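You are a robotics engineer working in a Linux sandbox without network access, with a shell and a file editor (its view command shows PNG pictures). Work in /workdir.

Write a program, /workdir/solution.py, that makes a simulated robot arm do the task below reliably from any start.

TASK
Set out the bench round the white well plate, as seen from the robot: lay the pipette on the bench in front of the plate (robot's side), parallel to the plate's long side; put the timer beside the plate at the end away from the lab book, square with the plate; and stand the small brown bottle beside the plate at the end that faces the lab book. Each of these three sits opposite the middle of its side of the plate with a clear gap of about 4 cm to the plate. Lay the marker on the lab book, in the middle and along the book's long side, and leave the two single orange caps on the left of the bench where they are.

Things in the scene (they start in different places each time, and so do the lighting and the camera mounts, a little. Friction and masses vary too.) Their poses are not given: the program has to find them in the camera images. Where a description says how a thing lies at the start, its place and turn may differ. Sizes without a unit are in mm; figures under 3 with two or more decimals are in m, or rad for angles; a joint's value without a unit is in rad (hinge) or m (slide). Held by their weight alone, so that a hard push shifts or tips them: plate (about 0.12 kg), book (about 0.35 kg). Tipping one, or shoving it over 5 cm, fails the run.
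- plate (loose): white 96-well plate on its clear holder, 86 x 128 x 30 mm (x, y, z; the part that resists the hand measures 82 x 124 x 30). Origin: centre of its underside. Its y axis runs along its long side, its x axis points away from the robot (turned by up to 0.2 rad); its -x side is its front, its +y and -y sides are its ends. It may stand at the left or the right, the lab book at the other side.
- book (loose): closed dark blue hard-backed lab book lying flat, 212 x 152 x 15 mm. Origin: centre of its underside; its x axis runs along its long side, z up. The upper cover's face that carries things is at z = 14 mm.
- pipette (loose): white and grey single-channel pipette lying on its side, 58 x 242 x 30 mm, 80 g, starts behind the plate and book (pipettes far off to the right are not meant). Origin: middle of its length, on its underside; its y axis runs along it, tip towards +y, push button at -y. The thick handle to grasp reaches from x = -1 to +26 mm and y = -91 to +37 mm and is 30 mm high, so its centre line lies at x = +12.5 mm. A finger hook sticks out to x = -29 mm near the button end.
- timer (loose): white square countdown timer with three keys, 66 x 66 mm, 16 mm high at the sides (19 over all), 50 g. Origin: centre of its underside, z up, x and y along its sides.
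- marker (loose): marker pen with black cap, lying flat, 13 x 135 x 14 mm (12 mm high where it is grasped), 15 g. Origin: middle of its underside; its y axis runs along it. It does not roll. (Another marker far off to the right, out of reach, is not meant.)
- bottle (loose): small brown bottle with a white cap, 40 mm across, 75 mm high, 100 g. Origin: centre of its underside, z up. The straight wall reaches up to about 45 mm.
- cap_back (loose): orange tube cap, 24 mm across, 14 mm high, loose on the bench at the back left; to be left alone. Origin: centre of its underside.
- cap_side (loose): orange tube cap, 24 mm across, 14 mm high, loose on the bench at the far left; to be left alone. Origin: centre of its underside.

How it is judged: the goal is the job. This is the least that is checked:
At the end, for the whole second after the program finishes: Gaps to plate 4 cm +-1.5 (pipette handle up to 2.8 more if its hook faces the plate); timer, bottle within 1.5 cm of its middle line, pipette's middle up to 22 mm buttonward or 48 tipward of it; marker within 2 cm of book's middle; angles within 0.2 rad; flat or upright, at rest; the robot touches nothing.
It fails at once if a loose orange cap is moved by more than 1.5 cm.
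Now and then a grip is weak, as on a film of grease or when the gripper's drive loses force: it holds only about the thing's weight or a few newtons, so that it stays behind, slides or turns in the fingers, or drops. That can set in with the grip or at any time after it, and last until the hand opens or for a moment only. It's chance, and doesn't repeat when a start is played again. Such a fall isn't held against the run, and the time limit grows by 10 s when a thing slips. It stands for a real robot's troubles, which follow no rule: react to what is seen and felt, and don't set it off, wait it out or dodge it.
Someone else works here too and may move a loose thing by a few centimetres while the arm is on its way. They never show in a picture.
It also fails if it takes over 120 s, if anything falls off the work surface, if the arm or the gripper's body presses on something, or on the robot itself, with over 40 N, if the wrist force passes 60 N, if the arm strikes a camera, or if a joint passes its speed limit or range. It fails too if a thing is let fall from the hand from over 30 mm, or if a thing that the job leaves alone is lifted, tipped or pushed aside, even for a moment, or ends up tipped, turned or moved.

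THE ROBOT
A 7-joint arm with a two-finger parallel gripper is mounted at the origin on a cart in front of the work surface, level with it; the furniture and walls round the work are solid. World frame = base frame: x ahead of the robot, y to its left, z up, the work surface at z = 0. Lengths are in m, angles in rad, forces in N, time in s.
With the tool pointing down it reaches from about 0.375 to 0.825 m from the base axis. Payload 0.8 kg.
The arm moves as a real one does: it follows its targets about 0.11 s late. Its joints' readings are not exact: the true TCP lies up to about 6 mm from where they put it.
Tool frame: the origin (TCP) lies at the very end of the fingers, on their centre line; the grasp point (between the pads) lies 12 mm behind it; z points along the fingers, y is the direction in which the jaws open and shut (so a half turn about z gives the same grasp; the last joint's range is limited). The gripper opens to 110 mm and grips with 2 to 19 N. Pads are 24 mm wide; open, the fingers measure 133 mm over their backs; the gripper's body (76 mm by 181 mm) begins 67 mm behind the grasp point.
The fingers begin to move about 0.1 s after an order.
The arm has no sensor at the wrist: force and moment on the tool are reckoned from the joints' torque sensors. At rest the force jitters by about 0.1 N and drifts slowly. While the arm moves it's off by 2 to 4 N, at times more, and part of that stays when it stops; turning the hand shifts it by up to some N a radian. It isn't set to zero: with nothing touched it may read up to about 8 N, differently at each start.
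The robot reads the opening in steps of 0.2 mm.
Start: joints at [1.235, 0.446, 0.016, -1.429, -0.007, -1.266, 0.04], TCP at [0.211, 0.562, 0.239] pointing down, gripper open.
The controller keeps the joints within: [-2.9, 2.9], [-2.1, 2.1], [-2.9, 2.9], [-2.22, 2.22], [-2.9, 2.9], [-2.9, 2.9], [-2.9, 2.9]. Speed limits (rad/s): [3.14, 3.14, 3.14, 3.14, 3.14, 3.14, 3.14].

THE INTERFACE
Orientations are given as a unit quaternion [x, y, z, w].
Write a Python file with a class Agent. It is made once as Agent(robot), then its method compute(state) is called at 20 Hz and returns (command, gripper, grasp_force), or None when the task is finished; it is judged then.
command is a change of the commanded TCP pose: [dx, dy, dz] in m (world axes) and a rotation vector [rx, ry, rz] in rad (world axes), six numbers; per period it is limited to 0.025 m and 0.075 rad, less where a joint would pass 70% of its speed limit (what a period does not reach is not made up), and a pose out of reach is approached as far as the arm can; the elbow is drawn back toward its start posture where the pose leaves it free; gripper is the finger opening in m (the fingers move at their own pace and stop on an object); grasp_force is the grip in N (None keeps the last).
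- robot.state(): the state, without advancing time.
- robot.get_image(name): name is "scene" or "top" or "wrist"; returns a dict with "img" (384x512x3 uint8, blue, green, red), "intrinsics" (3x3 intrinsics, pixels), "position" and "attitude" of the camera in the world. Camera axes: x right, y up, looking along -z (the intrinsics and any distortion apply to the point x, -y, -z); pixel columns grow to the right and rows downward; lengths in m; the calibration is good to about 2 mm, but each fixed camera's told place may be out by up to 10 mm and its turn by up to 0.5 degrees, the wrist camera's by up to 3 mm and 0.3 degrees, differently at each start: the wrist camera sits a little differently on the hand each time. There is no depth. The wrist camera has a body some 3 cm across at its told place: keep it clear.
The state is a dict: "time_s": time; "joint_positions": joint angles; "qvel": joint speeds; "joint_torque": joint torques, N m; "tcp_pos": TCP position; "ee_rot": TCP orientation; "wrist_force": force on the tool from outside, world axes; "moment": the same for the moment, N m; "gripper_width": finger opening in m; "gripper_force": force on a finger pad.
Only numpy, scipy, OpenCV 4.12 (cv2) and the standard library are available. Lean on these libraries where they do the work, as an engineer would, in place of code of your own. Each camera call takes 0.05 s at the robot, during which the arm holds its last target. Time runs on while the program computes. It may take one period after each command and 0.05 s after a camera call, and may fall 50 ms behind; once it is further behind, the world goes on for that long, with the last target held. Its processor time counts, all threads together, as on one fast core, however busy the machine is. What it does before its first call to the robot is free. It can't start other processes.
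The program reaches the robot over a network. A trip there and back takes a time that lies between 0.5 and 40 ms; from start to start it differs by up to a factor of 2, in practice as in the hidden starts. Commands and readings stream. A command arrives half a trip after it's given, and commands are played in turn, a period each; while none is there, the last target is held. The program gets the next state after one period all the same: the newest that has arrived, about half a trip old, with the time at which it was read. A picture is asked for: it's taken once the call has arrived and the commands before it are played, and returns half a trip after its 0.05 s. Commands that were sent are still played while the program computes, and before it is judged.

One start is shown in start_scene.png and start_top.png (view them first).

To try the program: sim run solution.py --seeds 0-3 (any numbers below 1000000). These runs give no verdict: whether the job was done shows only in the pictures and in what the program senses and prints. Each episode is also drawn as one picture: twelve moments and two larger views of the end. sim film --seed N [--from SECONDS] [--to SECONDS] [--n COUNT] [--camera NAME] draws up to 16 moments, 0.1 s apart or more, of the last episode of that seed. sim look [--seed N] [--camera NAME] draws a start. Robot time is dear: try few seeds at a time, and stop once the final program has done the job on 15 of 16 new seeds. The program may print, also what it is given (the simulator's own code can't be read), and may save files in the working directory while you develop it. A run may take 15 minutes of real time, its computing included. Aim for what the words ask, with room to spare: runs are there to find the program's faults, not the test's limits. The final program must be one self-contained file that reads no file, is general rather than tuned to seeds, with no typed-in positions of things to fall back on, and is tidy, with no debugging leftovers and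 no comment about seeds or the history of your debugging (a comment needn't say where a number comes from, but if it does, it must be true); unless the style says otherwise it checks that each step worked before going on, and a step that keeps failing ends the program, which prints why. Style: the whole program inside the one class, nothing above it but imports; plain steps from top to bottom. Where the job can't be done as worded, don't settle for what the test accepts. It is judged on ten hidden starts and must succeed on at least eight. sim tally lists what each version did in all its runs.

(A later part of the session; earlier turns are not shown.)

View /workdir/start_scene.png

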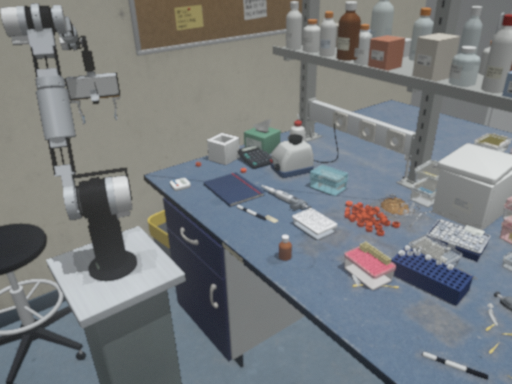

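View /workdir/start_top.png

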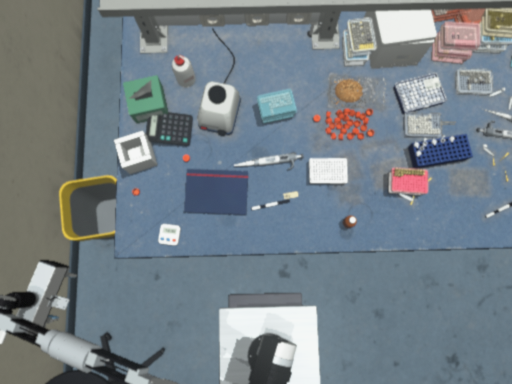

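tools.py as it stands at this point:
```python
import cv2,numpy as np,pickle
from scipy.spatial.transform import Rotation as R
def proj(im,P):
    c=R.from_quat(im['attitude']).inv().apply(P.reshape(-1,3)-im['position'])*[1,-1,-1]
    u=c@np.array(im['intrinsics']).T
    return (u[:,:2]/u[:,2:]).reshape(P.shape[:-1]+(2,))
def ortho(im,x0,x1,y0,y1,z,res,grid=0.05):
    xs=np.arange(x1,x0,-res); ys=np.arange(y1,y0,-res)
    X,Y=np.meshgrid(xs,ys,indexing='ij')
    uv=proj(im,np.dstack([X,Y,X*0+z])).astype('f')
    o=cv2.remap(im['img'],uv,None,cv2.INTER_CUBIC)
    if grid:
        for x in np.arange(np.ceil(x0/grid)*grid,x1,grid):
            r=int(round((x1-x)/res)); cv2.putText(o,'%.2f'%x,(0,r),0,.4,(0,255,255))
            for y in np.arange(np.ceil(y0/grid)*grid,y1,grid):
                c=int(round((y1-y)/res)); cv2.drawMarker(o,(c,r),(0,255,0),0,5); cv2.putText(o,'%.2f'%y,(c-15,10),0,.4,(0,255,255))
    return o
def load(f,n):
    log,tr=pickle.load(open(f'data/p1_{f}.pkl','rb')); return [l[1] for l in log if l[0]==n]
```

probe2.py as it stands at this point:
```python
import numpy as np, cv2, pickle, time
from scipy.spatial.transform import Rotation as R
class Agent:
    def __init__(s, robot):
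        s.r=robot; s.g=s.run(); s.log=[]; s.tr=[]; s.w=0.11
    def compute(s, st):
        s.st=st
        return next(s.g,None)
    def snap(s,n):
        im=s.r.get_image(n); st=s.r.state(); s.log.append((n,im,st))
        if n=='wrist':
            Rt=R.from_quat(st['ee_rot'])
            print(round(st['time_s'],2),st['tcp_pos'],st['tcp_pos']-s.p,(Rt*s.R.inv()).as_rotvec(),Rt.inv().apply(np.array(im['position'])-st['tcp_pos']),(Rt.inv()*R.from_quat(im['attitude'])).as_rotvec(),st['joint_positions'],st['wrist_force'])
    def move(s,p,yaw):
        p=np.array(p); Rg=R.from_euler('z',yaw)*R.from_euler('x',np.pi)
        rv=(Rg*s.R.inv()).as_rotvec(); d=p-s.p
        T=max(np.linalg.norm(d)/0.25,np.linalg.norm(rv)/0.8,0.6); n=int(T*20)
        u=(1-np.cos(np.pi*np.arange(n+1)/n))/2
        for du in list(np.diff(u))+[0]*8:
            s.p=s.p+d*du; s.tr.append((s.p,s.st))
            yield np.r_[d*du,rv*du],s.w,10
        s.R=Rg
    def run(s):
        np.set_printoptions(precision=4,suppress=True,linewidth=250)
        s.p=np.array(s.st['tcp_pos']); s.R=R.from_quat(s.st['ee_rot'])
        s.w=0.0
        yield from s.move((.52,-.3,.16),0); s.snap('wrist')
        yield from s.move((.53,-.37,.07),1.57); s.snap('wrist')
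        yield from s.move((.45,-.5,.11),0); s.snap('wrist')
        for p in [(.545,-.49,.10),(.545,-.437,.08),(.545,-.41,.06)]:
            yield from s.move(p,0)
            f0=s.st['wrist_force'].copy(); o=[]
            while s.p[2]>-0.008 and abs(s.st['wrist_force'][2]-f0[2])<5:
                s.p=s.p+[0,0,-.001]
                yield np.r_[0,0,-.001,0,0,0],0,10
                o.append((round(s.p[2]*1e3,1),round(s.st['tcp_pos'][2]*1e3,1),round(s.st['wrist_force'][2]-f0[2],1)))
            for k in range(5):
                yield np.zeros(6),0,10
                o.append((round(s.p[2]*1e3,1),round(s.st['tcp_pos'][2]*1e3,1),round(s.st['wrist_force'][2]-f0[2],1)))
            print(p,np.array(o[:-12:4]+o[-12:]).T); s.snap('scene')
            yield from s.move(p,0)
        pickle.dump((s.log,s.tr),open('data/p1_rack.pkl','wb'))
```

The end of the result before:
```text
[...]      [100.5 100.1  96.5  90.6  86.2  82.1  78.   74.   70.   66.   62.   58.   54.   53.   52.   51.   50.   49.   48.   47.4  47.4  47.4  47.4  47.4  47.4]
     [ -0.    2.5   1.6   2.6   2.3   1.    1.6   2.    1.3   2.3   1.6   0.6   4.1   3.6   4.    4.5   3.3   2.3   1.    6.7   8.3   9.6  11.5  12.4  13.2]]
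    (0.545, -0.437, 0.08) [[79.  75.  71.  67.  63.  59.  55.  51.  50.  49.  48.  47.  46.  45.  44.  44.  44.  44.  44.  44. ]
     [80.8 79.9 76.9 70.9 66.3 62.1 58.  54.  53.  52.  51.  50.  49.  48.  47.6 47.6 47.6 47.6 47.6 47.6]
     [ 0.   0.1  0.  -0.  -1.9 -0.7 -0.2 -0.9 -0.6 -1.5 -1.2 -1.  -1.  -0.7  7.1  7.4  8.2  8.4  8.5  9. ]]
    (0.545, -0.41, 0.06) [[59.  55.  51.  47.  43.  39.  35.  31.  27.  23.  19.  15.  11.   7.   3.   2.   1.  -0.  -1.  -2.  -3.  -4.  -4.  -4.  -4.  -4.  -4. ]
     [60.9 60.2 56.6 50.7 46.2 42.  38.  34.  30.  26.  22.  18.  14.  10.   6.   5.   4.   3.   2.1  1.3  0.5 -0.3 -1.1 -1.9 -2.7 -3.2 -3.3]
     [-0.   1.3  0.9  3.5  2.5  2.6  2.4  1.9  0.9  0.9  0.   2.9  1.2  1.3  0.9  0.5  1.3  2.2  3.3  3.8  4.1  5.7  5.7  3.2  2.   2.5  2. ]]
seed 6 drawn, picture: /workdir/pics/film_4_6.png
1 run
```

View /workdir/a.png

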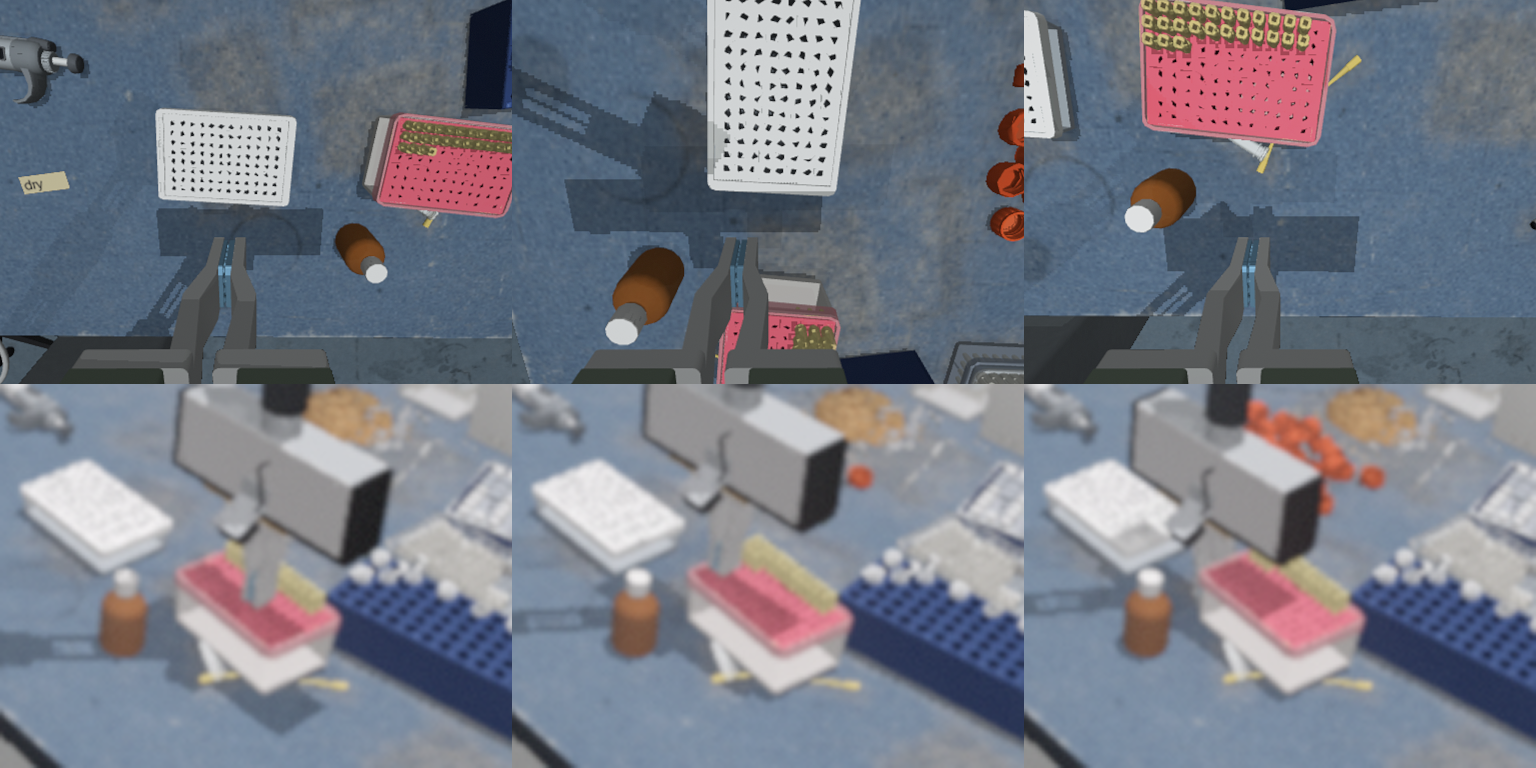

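```bash
cd /workdir; cat >> tools.py <<'E'
def crop(im,c,yaw,z,hx,hy,res=.00025):
    xs=np.arange(hx,-hx,-res); ys=np.arange(hy,-hy,-res)
    X,Y=np.meshgrid(xs,ys,indexing='ij'); co,si=np.cos(yaw),np.sin(yaw)
    uv=proj(im,np.dstack([c[0]+co*X-si*Y,c[1]+si*X+co*Y,X*0+z])).astype('f')
    o=cv2.remap(im['img'],uv,None,cv2.INTER_CUBIC)
    for x in range(-200,200,10):
        for y in range(-200,200,10):
            p=(int(round((hy-y/1e3)/res)),int(round((hx-x/1e3)/res))); cv2.circle(o,p,1,(0,255,0) if x and y else (0,0,255),-1)
    return o
E
python3 -c "
from tools import *
a=load('75160','wrist');b=load('35571','wrist');r=load('rack','wrist')
rows=[crop(a[3],(.6345,-.0375),-.118,.015,.045,.16),
np.hstack([crop(b[8],(.523,.052),0,.016,.05,.05),crop(b[5],(.425,-.36),-.36,.008,.05,.11)]),
np.hstack([crop(r[2],(.545,-.485),-.08,.044,.06,.08),crop(r[2],(.45,-.425),0,0,.06,.08)]),
crop(b[3],(.56,-.19),-.05,.014,.095,.16)]
cv2.imwrite('a.png',np.vstack([x[:,:1280] for x in rows]))
s=load('75160','scene')
cv2.imwrite('b.png',cv2.resize(s[0]['img'][100:220,180:380],None,fx=6,fy=6,interpolation=cv2.INTER_CUBIC))
"
python3 - <<'E'
s=open('/workdir/probe2.py').read()
i=s.index("        yield from s.move((.52,-.3,.16),0)"); j=s.index("            yield from s.move(p,0)")
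s=s[:i]+'''        yield from s.move((.6,.42,.24),0); s.snap('wrist')
        for p in [(.622,.42,.13),(.775,.15,.14),(.80,.14,.14),(.805,-.04,.10)]:
            yield from s.move((p[0],p[1],.2),0); s.snap('wrist')
'''+s[j:]
s=s.replace("np.array(o[:-12:4]+o[-12:]).T); s.snap('scene')\n            yield from s.move(p,0)","np.array(o[-8:]).T,s.st['tcp_pos']); s.snap('scene')\n            yield from s.move((p[0],p[1],.2),0)").replace('p1_rack','p1_tall').replace('>-0.008','>0.04')
open('/workdir/probe3.py','w').write(s)
E
sim run probe3.py --seeds 6
```

View /workdir/a.png

View /workdir/b.png

```text
seed 6: ran (23.95 s)
  peaks (forces smoothed over 0.04 s; joint_speed as a share of its limit): {'wrist_N': 24.01, 'joint_speed': 0.22}
  printed:
    2.11 [0.6007 0.4215 0.24  ] [ 0.0007  0.0015 -0.    ] [-0.0004 -0.0013  0.0008] [ 0.082   0.0152 -0.1508] [2.0571 2.0557 0.3182] [ 0.6831  0.7685 -0.096  -0.9041  0.0659 -1.4707  0.6067] [ 0.275  -0.1537 -1.1521]
    3.17 [0.6221 0.4205 0.1983] [ 0.0001  0.0005 -0.0017] [-0.0019  0.0009  0.0007] [ 0.0819  0.0152 -0.1515] [2.0579 2.0559 0.3181] [ 0.6327  0.8178 -0.0231 -0.9074  0.0161 -1.4184  0.6137] [ 2.0428 -1.8249  1.1161]
    (0.622, 0.42, 0.13) [[88.  87.  86.  86.  86.  86.  86.  86. ]
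     [91.  90.  89.5 89.5 89.5 89.4 89.4 89.4]
     [ 2.4  2.   7.1  8.5 11.  11.5 12.1 12.7]] [0.6223 0.4204 0.0894]
    9.35 [0.7751 0.15   0.2012] [0.0001 0.     0.0012] [ 0.0001 -0.0019  0.    ] [ 0.082   0.0153 -0.1515] [2.0577 2.0565 0.3181] [ 0.1762  0.9069  0.1178 -0.7248 -0.0933 -1.5117  0.2544] [ 1.841  -2.0193 -0.2026]
    (0.775, 0.15, 0.14) [[107.  106.  105.  105.  105.  105.  105.  105. ]
     [110.  109.7 109.7 109.6 109.6 109.5 109.5 109.5]
     [ -1.4   4.1   5.8   8.7  10.1  10.7  11.   11.4]] [0.7753 0.1503 0.1095]
    14.48 [0.8002 0.1402 0.2013] [0.0002 0.0002 0.0013] [-0.0001 -0.0022 -0.0001] [ 0.082   0.0151 -0.1515] [2.0579 2.0562 0.318 ] [ 0.1535  0.9845  0.1623 -0.5731 -0.1356 -1.5878  0.2414] [0.2662 0.6116 0.7351]
    (0.8, 0.14, 0.14) [[138.  137.  136.  136.  136.  136.  136.  136. ]
     [143.4 143.4 143.3 143.3 143.3 143.3 143.3 143.3]
     [  0.3   3.4   5.6   7.1   7.1   7.1   7.1   7. ]] [0.8002 0.142  0.1433]
    18.17 [ 0.8051 -0.0394  0.2011] [0.0001 0.0006 0.0011] [ 0.0005 -0.0019  0.0005] [ 0.082   0.015  -0.1515] [2.0582 2.056  0.3182] [-0.0704  0.9608  0.1554 -0.6203 -0.1267 -1.5644  0.0191] [ 0.1182  0.1187 -0.0617]
    (0.805, -0.04, 0.1) [[59.  58.  57.  57.  57.  57.  57.  57. ]
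     [62.  61.  60.8 60.8 60.7 60.7 60.7 60.7]
     [-0.8  1.3  5.3  7.3  9.7 10.  10.1 10.3]] [ 0.8052 -0.04    0.0607]
seed 6 drawn, picture: /workdir/pics/film_5_6.png
1 run
```

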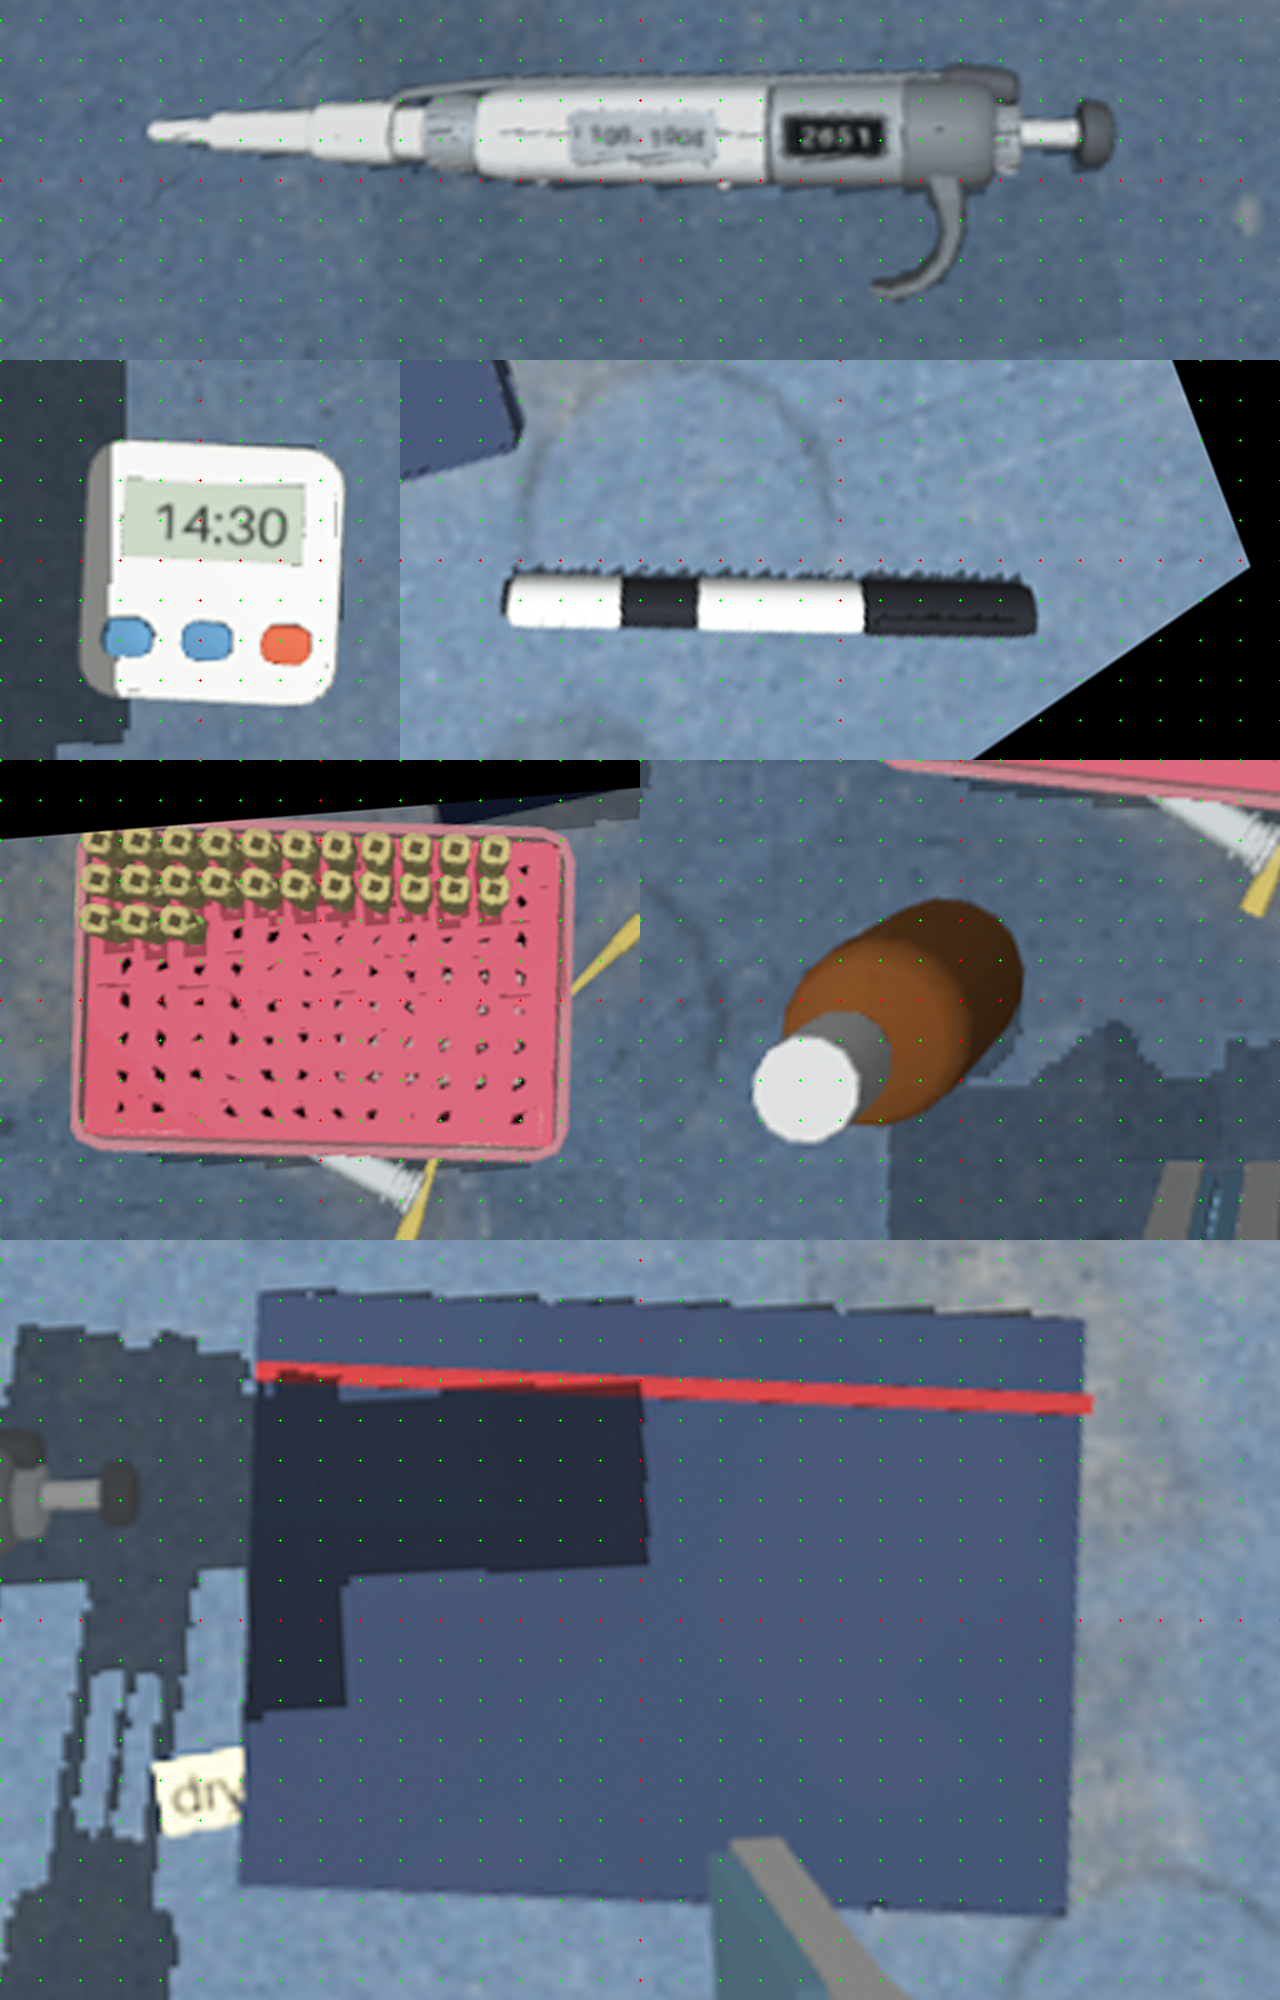

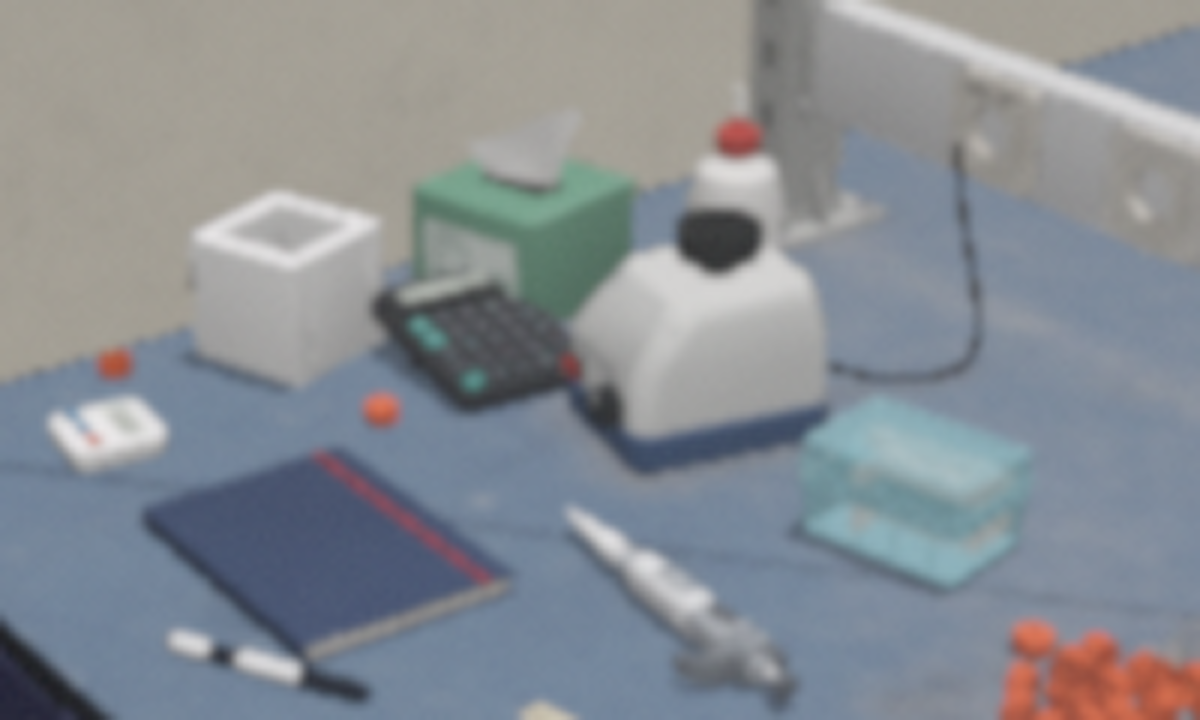

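```bash
cd /workdir; cat > vis_part.py <<'E'
    # ------------------------------------------------------------------ seeing

    def build_models(self):
        """What each thing looks like: prisms (outline, bottom, top, colour) in mm, lowest first."""
        white, light, grey, black = (235, 235, 235), (185, 180, 178), (135, 130, 128), (35, 32, 30)
        blue, orange, brown = (215, 160, 100), (50, 90, 230), (32, 72, 125)

        def box(x0, x1, y0, y1):
            return [(x0, y0), (x1, y0), (x1, y1), (x0, y1)]

        def rounded(half_x, half_y, radius, x=0, y=0):
            angles = (np.arange(24) + 0.5) * np.pi / 12
            ring = np.c_[np.cos(angles), np.sin(angles)]
            return (x, y) + radius * ring + np.sign(ring) * (half_x - radius, half_y - radius)

        def disc(radius):
            return rounded(radius, radius, radius)

        cap = [(disc(12), 0, 14, orange)]
        models = {
            "plate": [(rounded(43, 64, 4), 17, 30, white)],
            "book": [(box(-75, 75, -105, 105), 0, 14, (105, 72, 58)),
                     (box(51.5, 56.5, -106, 106), 15, 15, (65, 60, 190))],
            "pipette": [(box(-13, 1, -83, -76), 15, 15, grey),
                        ([(-12, -83), (-24, -77), (-21, -72), (-12, -76)], 15, 15, grey),
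                        ([(-24, -77), (-29, -66), (-26, -60), (-21, -72)], 15, 15, grey),
                        (box(4, 21, -121, -111), 15, 15, (80, 78, 76)),
                        (box(9.5, 15.5, -111, -97), 15, 15, white),
                        (box(4, 21, -97, -91), 15, 15, light),
                        (box(0, 27, -91, -68), 15, 15, grey),
                        (box(0, 26, -68, -35), 15, 15, light),
                        (box(0, 26, -35, 39), 15, 15, white),
                        (box(4, 23, 39, 52), 15, 15, light),
                        ([(5, 52), (20, 52), (15, 121), (10, 121)], 15, 15, white),
                        (box(7.5, 17.5, -63, -39), 28, 28, black)],
            "timer": [(rounded(32.5, 32.5, 10), 0, 16, white),
                      (box(2, 21, -22, 22), 17, 17, (175, 195, 185)),
                      (rounded(5, 6, 4, -17, 19), 19, 19, blue),
                      (rounded(5, 6, 4, -17, 0), 19, 19, blue),
                      (rounded(5, 6, 4, -17, -19), 19, 19, orange)],
            "marker": [(box(-6, 6, -23, 67), 7, 7, white),
                       (box(-6, 6, 19, 38), 7, 7, black),
                       (box(-6.5, 6.5, -67, -23), 7, 7, black)],
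            "bottle": [(disc(20), 0, 46, brown), (disc(16), 54, 54, brown), (disc(9.7), 61, 75, white)],
            "cap_back": cap,
            "cap_side": cap,
            "rack": [(rounded(41, 62, 7), 44, 44, (125, 105, 225))],
            "foam_box": [(box(-49, 49, -48, 48), 0, 90, white), (box(-33, 33, -32, 32), 90, 90, light)],
            "mixer": [(rounded(78, 58, 18), 20, 70, light), (rounded(52, 50, 18, 14), 110, 110, white),
                      (disc(29), 125, 143, black)],
        }
        return {name: [(np.array(outline) / 1000, low / 1000, high / 1000, colour)
                       for outline, low, high, colour in parts] for name, parts in models.items()}

    @staticmethod
    def to_world(pose, points):
        """Points given in the frame of a pose (x, y, z, yaw), in world axes."""
        cos, sin = np.cos(pose[3]), np.sin(pose[3])
        return np.asarray(points) @ np.array([[cos, sin, 0], [-sin, cos, 0], [0, 0, 1]]) + pose[:3]

    @staticmethod
    def projection(shot):
        turn = np.diag([1, -1, -1]) @ Rotation.from_quat(shot["attitude"]).as_matrix().T
        return shot["intrinsics"] @ np.c_[turn, -turn @ shot["position"]]

    @staticmethod
    def edges(picture):
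        """Gradients of log brightness and log colour ratios, levelled so that light and shade weigh alike."""
        mix = np.float32([[1 / 3, 1 / 3, 1 / 3], [0, -1.5, 1.5], [-1.5, 1.5, 0]])
        logs = cv2.transform(np.log(cv2.GaussianBlur(picture, (3, 3), 0.7) + 10), mix)
        across = cv2.patchNaNs(cv2.Sobel(logs, -1, 1, 0, scale=1 / 8), 0)
        down = cv2.patchNaNs(cv2.Sobel(logs, -1, 0, 1, scale=1 / 8), 0)
        size = np.sqrt((across ** 2 + down ** 2) @ np.ones((3, 1), np.float32) + 0.06 ** 2)
        return across / size, down / size

    def draw(self, name, pose, eye, level, pixel):
        """A thing on bare bench, seen from eye and mapped on the plane z = level, and the map's corner."""
        faces = []
        for outline, low, high, colour in self.models[name]:
            heights = np.repeat([high, low], len(outline))
            rays = self.to_world(pose, np.c_[np.tile(outline, (2, 1)), heights]) - eye
            flat = eye[:2] + rays[:, :2] * (level - eye[2]) / rays[:, 2:]
            if high > low:
                faces.append((flat, [0.55 * value for value in colour]))
            faces.append((flat[:len(outline)], colour))
        points = (np.vstack([face for face, _ in faces]) - pose[:2]) / pixel
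        first, last = np.floor(points.min(0)) - 4, np.ceil(points.max(0)) + 4
        corner, (columns, rows) = pose[:2] + first * pixel, (last - first).astype(int)
        canvas = np.zeros((3 * rows, 3 * columns, 3), np.uint8)
        cv2.rectangle(canvas, (0, 0), canvas.shape[1::-1], self.BENCH_COLOUR, -1)
        for face, colour in faces:
            hull = cv2.convexHull(np.int32(((face - corner) / pixel * 3 + 1) * 16))
            cv2.fillConvexPoly(canvas, hull, colour, shift=4)
        return np.float32(cv2.resize(canvas, (columns, rows), interpolation=cv2.INTER_AREA)), corner

    def match(self, name, shot, guess, reach, turns, pixel):
        """Slide and turn a thing's drawing over the rectified picture; return the best score and pose."""
        eye, level = np.asarray(shot["position"]), guess[2] + self.models[name][0][2]
        drawings = [self.draw(name, guess + (0, 0, 0, turn), eye, level, pixel) for turn in turns]
        slack = (np.ceil(np.asarray(reach) / pixel) + 1) * pixel
        first = np.min([corner for _, corner in drawings], 0) - slack
        last = np.max([corner + pixel * np.array(drawn.shape[1::-1]) for drawn, corner in drawings], 0) + slack
        plane = np.array([[pixel, 0, first[0]], [0, pixel, first[1]], [0, 0, level], [0, 0, 1]])
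        blur = 0.4 * pixel * shot["intrinsics"][0][0] / (eye[2] - level)
        seen = self.edges(cv2.warpPerspective(
            np.float32(cv2.GaussianBlur(shot["img"], (0, 0), blur)), self.projection(shot) @ plane,
            tuple(np.rint((last - first) / pixel).astype(int)),
            flags=cv2.INTER_LINEAR | cv2.WARP_INVERSE_MAP, borderValue=(np.nan,) * 3))
        results = []
        for turn, (drawn, corner) in zip(turns, drawings):
            wanted = self.edges(drawn)
            scores = sum(cv2.matchTemplate(a, b, cv2.TM_CCORR) for a, b in zip(seen, wanted))
            _, peak, _, where = cv2.minMaxLoc(scores)
            shift = first + pixel * np.array(where) - corner
            results.append((peak / np.sum(np.square(wanted)), guess + (*shift, 0, turn)))
        return max(results, key=itemgetter(0))

    def turns(self, name, span, pixel):
        """Trial turns within +-span, so close that the thing's ends step about two pixels."""
        if name in self.ROUND:
            return [0.0]
        count = int(np.ceil(span * max(self.SIZE[name][:2]) / (4 * pixel)))
        return np.linspace(-span, span, 2 * count + 1)

    def locate(self, name, shot, guess, reach=0.05, span=0.5):
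        """Score and pose of a thing near a guess in a wrist picture, first coarse and then fine."""
        _, pose = self.match(name, shot, guess, reach, self.turns(name, span, 0.003), 0.003)
        span = 0.009 / max(self.SIZE[name][:2])
        return self.match(name, shot, pose, 0.004, self.turns(name, span, 0.0008), 0.001)

    def search(self, name, shot, area, span):
        """Score and pose of a thing anywhere in an area (x0, x1, y0, y1), strip by strip for the parallax."""
        x0, x1, y0, y1 = area
        cuts, width = np.linspace(y0, y1, int(np.ceil((y1 - y0) / 0.4)), endpoint=False, retstep=True)
        turns, reach = self.turns(name, span, 0.004), ((x1 - x0) / 2, width / 2)
        results = []
        for cut in cuts:
            _, pose = self.match(name, shot, np.array([(x0 + x1) / 2, cut + width / 2, 0, 0]), reach, turns, 0.004)
            results.append(self.match(name, shot, pose, 0.004, self.turns(name, 0.08, 0.0015), 0.002))
        return max(results, key=itemgetter(0))
E
cat > head_part.py <<'E'
from itertools import product
from operator import itemgetter

import cv2
import numpy as np
from scipy.spatial.transform import Rotation


class Agent:
    SIZE = {
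        "plate": (0.086, 0.128, 0.030), "book": (0.152, 0.212, 0.014),
        "pipette": (0.058, 0.242, 0.030), "timer": (0.066, 0.066, 0.019),
        "marker": (0.013, 0.135, 0.014), "bottle": (0.040, 0.040, 0.075),
        "cap_back": (0.024, 0.024, 0.014), "cap_side": (0.024, 0.024, 0.014),
        "rack": (0.084, 0.126, 0.062), "foam_box": (0.100, 0.100, 0.093), "mixer": (0.170, 0.128, 0.113),
    }
    ROUND = ("bottle", "cap_back", "cap_side")
    BENCH_COLOUR = (155, 125, 98)
    WORK_AREA = (0.33, 0.78, -0.56, 0.52)
    SEARCH = {
        "plate": (WORK_AREA, 0.3), "book": (WORK_AREA, 0.3), "pipette": (WORK_AREA, 0.4),
        "timer": (WORK_AREA, 0.9), "marker": (WORK_AREA, 0.9), "bottle": (WORK_AREA, 0),
        "cap_back": ((0.56, 0.78, 0.10, 0.37), 0), "cap_side": ((0.40, 0.66, 0.38, 0.53), 0),
        "rack": ((0.35, 0.80, -0.70, -0.30), 0.4), "foam_box": ((0.50, 0.85, 0.20, 0.55), 0.8),
        "mixer": ((0.70, 0.95, -0.05, 0.35), 0.5),
    }
E
cat head_part.py vis_part.py > v.py
cat > t1.py <<'E'
from tools import *
import time,v
cv2.setNumThreads(1)
np.set_printoptions(precision=3,suppress=True,linewidth=200)
A=v.Agent(); A.models=A.build_models()
ref=load('75160','top')[0]
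sift=cv2.SIFT_create(); k0,d0=sift.detectAndCompute(cv2.resize(ref['img'],None,fx=2,fy=2),None)
res={}; ims=[]
for s in range(60):
    img=cv2.imread(f'looks/{s}.png'); k,d=sift.detectAndCompute(cv2.resize(img,None,fx=2,fy=2),None)
    m=[a for a,b in cv2.BFMatcher().knnMatch(d,d0,k=2) if a.distance<.75*b.distance]
    H,_=cv2.findHomography(np.float32([k[a.queryIdx].pt for a in m])/2,np.float32([k0[a.trainIdx].pt for a in m])/2,cv2.RANSAC,1.5)
    shot=dict(ref,img=cv2.warpPerspective(img,H,(512,384),flags=cv2.INTER_CUBIC))
    t=time.process_time()
    res[s]={n:A.search(n,shot,*A.SEARCH[n]) for n in A.SEARCH}
    t=time.process_time()-t
    o=ortho(shot,.3,.95,-.6,.55,0,.004,0)
    for n,(sc,p) in res[s].items():
        w=A.to_world(p,np.array([[1,1,0],[1,-1,0],[-1,-1,0],[-1,1,0]])*A.SIZE[n]/2)
        cv2.polylines(o,[np.int32(np.c_[.55-w[:,1],.95-w[:,0]]/.004+.5)],True,(0,255,0))
    ims.append(o)
print(t); pickle.dump(res,open('data/top.pkl','wb'))
for n in A.SEARCH:
    sc=np.array([res[s][n][0] for s in res]); P=np.array([res[s][n][1] for s in res])
    print(n,np.sort(sc)[[0,1,2,30]],np.argsort(sc)[:3],P.min(0),P.max(0))
cv2.imwrite('a.png',np.vstack([np.hstack(ims[i:i+6]) for i in range(0,60,6)]))
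for f,s in (('75160',6),('35571',3),('rack',6),('tall',6)):
  for i,w in enumerate(load(f,'wrist')):
    for n in A.SEARCH:
        p=res[s][n][1]; uv=proj(w,A.to_world(p,np.array([[1,1,2],[1,-1,2],[-1,-1,2],[-1,1,2]])*A.SIZE[n]/2))
        if (uv>0).all() and (uv<(512,384)).all():
            t=time.process_time(); sc,q=A.locate(n,w,p); t=time.process_time()-t
            print(f,i,n,round(sc,2),q,round(t,3),'decoy',round(A.locate(n,w,p+[.09,.05,0,0])[0],2))
E
python3 t1.py > o.txt; head -12 o.txt; tail -n +13 o.txt | sort -k3,3 -k1,1
```

View /workdir/a.png

```text
1.8140052769999926
plate [0.837 0.837 0.842 0.924] [ 5 17 35] [ 0.447 -0.314  0.    -0.2  ] [0.613 0.268 0.    0.2  ]
book [0.759 0.791 0.791 0.869] [ 2 25 30] [ 0.449 -0.288  0.    -0.123] [0.597 0.284 0.    0.123]
pipette [0.72  0.74  0.747 0.797] [35 24 22] [ 0.575 -0.132  0.    -0.114] [0.703 0.14  0.    0.134]
timer [0.824 0.825 0.826 0.874] [25 39  8] [ 0.363 -0.498  0.    -0.53 ] [0.537 0.428 0.    0.595]
marker [0.849 0.891 0.903 0.937] [20 25 44] [ 0.337 -0.472  0.    -0.562] [0.521 0.434 0.    0.45 ]
bottle [0.8   0.821 0.829 0.865] [35 49 58] [ 0.357 -0.478  0.     0.   ] [0.543 0.44  0.    0.   ]
cap_back [0.606 0.87  0.972 0.996] [22 24 35] [0.59  0.193 0.    0.   ] [0.712 0.323 0.    0.   ]
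cap_side [0.934 0.953 0.957 0.982] [20 23 52] [0.508 0.405 0.    0.   ] [0.586 0.483 0.    0.   ]
rack [0.765 0.775 0.78  0.808] [52 25  2] [ 0.555 -0.496  0.    -0.1  ] [ 0.559 -0.492  0.    -0.06 ]
foam_box [0.727 0.774 0.776 0.851] [20 14 10] [0.667 0.425 0.    0.307] [0.671 0.431 0.    0.307]
mixer [0.495 0.502 0.521 0.565] [20 41 15] [ 0.821  0.146  0.    -0.25 ] [ 0.825  0.15   0.    -0.22 ]
35571 3 book 0.86 [ 0.564 -0.196  0.    -0.089] 0.192 decoy 0.87
35571 4 book 0.84 [ 0.565 -0.198  0.    -0.089] 0.174 decoy 0.83
35571 5 book 0.76 [ 0.565 -0.199  0.    -0.089] 0.2 decoy 0.75
75160 1 book 0.77 [ 0.519  0.151  0.    -0.048] 0.212 decoy 0.77
75160 2 book 0.75 [ 0.52   0.152  0.    -0.048] 0.19 decoy 0.75
75160 8 book 0.84 [ 0.519  0.152  0.    -0.048] 0.207 decoy 0.83
35571 1 bottle 0.73 [0.526 0.31  0.    0.   ] 0.007 decoy 0.18
35571 2 bottle 0.82 [0.528 0.308 0.    0.   ] 0.009 decoy 0.05
75160 4 bottle 0.18 [ 0.409 -0.458  0.     0.   ] 0.01 decoy 0.14
rack 0 bottle 0.85 [ 0.457 -0.421  0.     0.   ] 0.009 decoy 0.14
rack 1 bottle 0.78 [ 0.459 -0.418  0.     0.   ] 0.009 decoy 0.17
rack 2 bottle 0.85 [ 0.457 -0.423  0.     0.   ] 0.007 decoy 0.14
35571 1 cap_back 0.95 [0.661 0.263 0.    0.   ] 0.005 decoy 0.18
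35571 2 cap_back 0.88 [0.662 0.261 0.    0.   ] 0.005 decoy 0.19
35571 7 cap_back 0.9 [0.663 0.261 0.    0.   ] 0.006 decoy 0.2
35571 8 cap_back 0.2 [0.642 0.213 0.    0.   ] 0.006 decoy 0.14
75160 1 cap_back 0.94 [0.655 0.288 0.    0.   ] 0.006 decoy 0.14
75160 2 cap_back 0.88 [0.656 0.287 0.    0.   ] 0.007 decoy 0.18
75160 7 cap_back 0.9 [0.657 0.287 0.    0.   ] 0.007 decoy 0.25
75160 8 cap_back 0.21 [0.62 0.23 0.   0.  ] 0.007 decoy 0.14
tall 0 cap_back 0.89 [0.655 0.29  0.    0.   ] 0.006 decoy 0.16
tall 1 cap_back 0.88 [0.655 0.29  0.    0.   ] 0.006 decoy 0.17
tall 2 cap_back 0.9 [0.658 0.289 0.    0.   ] 0.006 decoy 0.23
tall 3 cap_back 0.88 [0.658 0.289 0.    0.   ] 0.008 decoy 0.23
35571 1 cap_side 0.92 [0.569 0.433 0.    0.   ] 0.005 decoy 0.17
75160 1 cap_side 0.9 [0.547 0.467 0.    0.   ] 0.006 decoy 0.17
tall 0 cap_side 0.9 [0.547 0.469 0.    0.   ] 0.005 decoy 0.23
tall 1 cap_side 0.9 [0.547 0.469 0.    0.   ] 0.006 decoy 0.26
tall 0 foam_box 0.82 [0.67  0.427 0.    0.307] 0.09 decoy 0.32
tall 1 foam_box 0.73 [0.67  0.427 0.    0.307] 0.093 decoy 0.27
35571 3 marker 0.84 [ 0.417 -0.34   0.    -0.378] 0.083 decoy 0.4
35571 4 marker 0.89 [ 0.419 -0.34   0.    -0.378] 0.088 decoy 0.48
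35571 5 marker 0.85 [ 0.42  -0.34   0.    -0.355] 0.093 decoy 0.47
75160 1 marker 0.76 [0.417 0.055 0.    0.472] 0.091 decoy 0.37
75160 2 marker 0.92 [0.417 0.056 0.    0.472] 0.094 decoy 0.52
75160 3 marker 0.58 [0.417 0.056 0.    0.472] 0.096 decoy 0.46
75160 6 marker 0.84 [0.418 0.058 0.    0.472] 0.093 decoy 0.63
75160 8 marker 0.84 [0.416 0.057 0.    0.45 ] 0.083 decoy 0.22
35571 7 mixer 0.31 [ 0.833  0.146  0.    -0.25 ] 0.152 decoy 0.11
75160 7 mixer 0.28 [ 0.831  0.146  0.    -0.259] 0.187 decoy 0.09
tall 2 mixer 0.53 [ 0.831  0.145  0.    -0.241] 0.147 decoy 0.14
tall 3 mixer 0.57 [ 0.831  0.146  0.    -0.241] 0.146 decoy 0.15
35571 2 pipette 0.7 [ 0.587  0.054  0.    -0.021] 0.154 decoy 0.13
35571 6 pipette 0.54 [ 0.589  0.055  0.    -0.025] 0.178 decoy 0.23
75160 2 pipette 0.66 [ 0.634 -0.036  0.    -0.127] 0.17 decoy 0.33
75160 3 pipette 0.73 [ 0.635 -0.035  0.    -0.127] 0.19 decoy 0.63
75160 6 pipette 0.76 [ 0.634 -0.034  0.    -0.114] 0.187 decoy 0.36
tall 2 pipette 0.62 [ 0.634 -0.034  0.    -0.114] 0.176 decoy 0.23
tall 3 pipette 0.6 [ 0.635 -0.033  0.    -0.114] 0.176 decoy 0.28
tall 4 pipette 0.46 [ 0.636 -0.034  0.    -0.114] 0.187 decoy 0.19
35571 1 plate 0.8 [0.563 0.19  0.    0.017] 0.088 decoy 0.36
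35571 2 plate 0.84 [0.565 0.188 0.    0.017] 0.086 decoy 0.27
35571 7 plate 0.52 [0.566 0.189 0.    0.04 ] 0.099 decoy 0.22
35571 8 plate 0.32 [0.563 0.187 0.    0.04 ] 0.088 decoy 0.29
75160 3 plate 0.87 [ 0.549 -0.284  0.    -0.063] 0.1 decoy 0.4
75160 4 plate 0.85 [ 0.55  -0.285  0.    -0.063] 0.099 decoy 0.34
75160 5 plate 0.75 [ 0.549 -0.285  0.    -0.053] 0.102 decoy 0.37
rack 0 plate 0.9 [ 0.549 -0.286  0.    -0.063] 0.09 decoy 0.39
35571 4 rack 0.65 [ 0.548 -0.485  0.    -0.124] 0.089 decoy 0.24
75160 4 rack 0.78 [ 0.547 -0.49   0.    -0.1  ] 0.102 decoy 0.27
35571 1 timer 0.87 [ 0.52   0.052  0.    -0.045] 0.049 decoy 0.23
35571 2 timer 0.91 [ 0.522  0.051  0.    -0.045] 0.046 decoy 0.36
35571 3 timer 0.74 [ 0.523  0.049  0.    -0.045] 0.051 decoy 0.22
35571 6 timer 0.69 [ 0.524  0.049  0.    -0.03 ] 0.058 decoy 0.3
35571 7 timer 0.86 [ 0.524  0.051  0.    -0.045] 0.052 decoy 0.28
35571 8 timer 0.88 [ 0.52   0.049  0.    -0.045] 0.046 decoy 0.23
75160 1 timer 0.92 [ 0.489  0.371  0.    -0.145] 0.061 decoy 0.2
tall 0 timer 0.93 [ 0.489  0.373  0.    -0.145] 0.049 decoy 0.23
tall 1 timer 0.88 [ 0.489  0.373  0.    -0.145] 0.053 decoy 0.21
```

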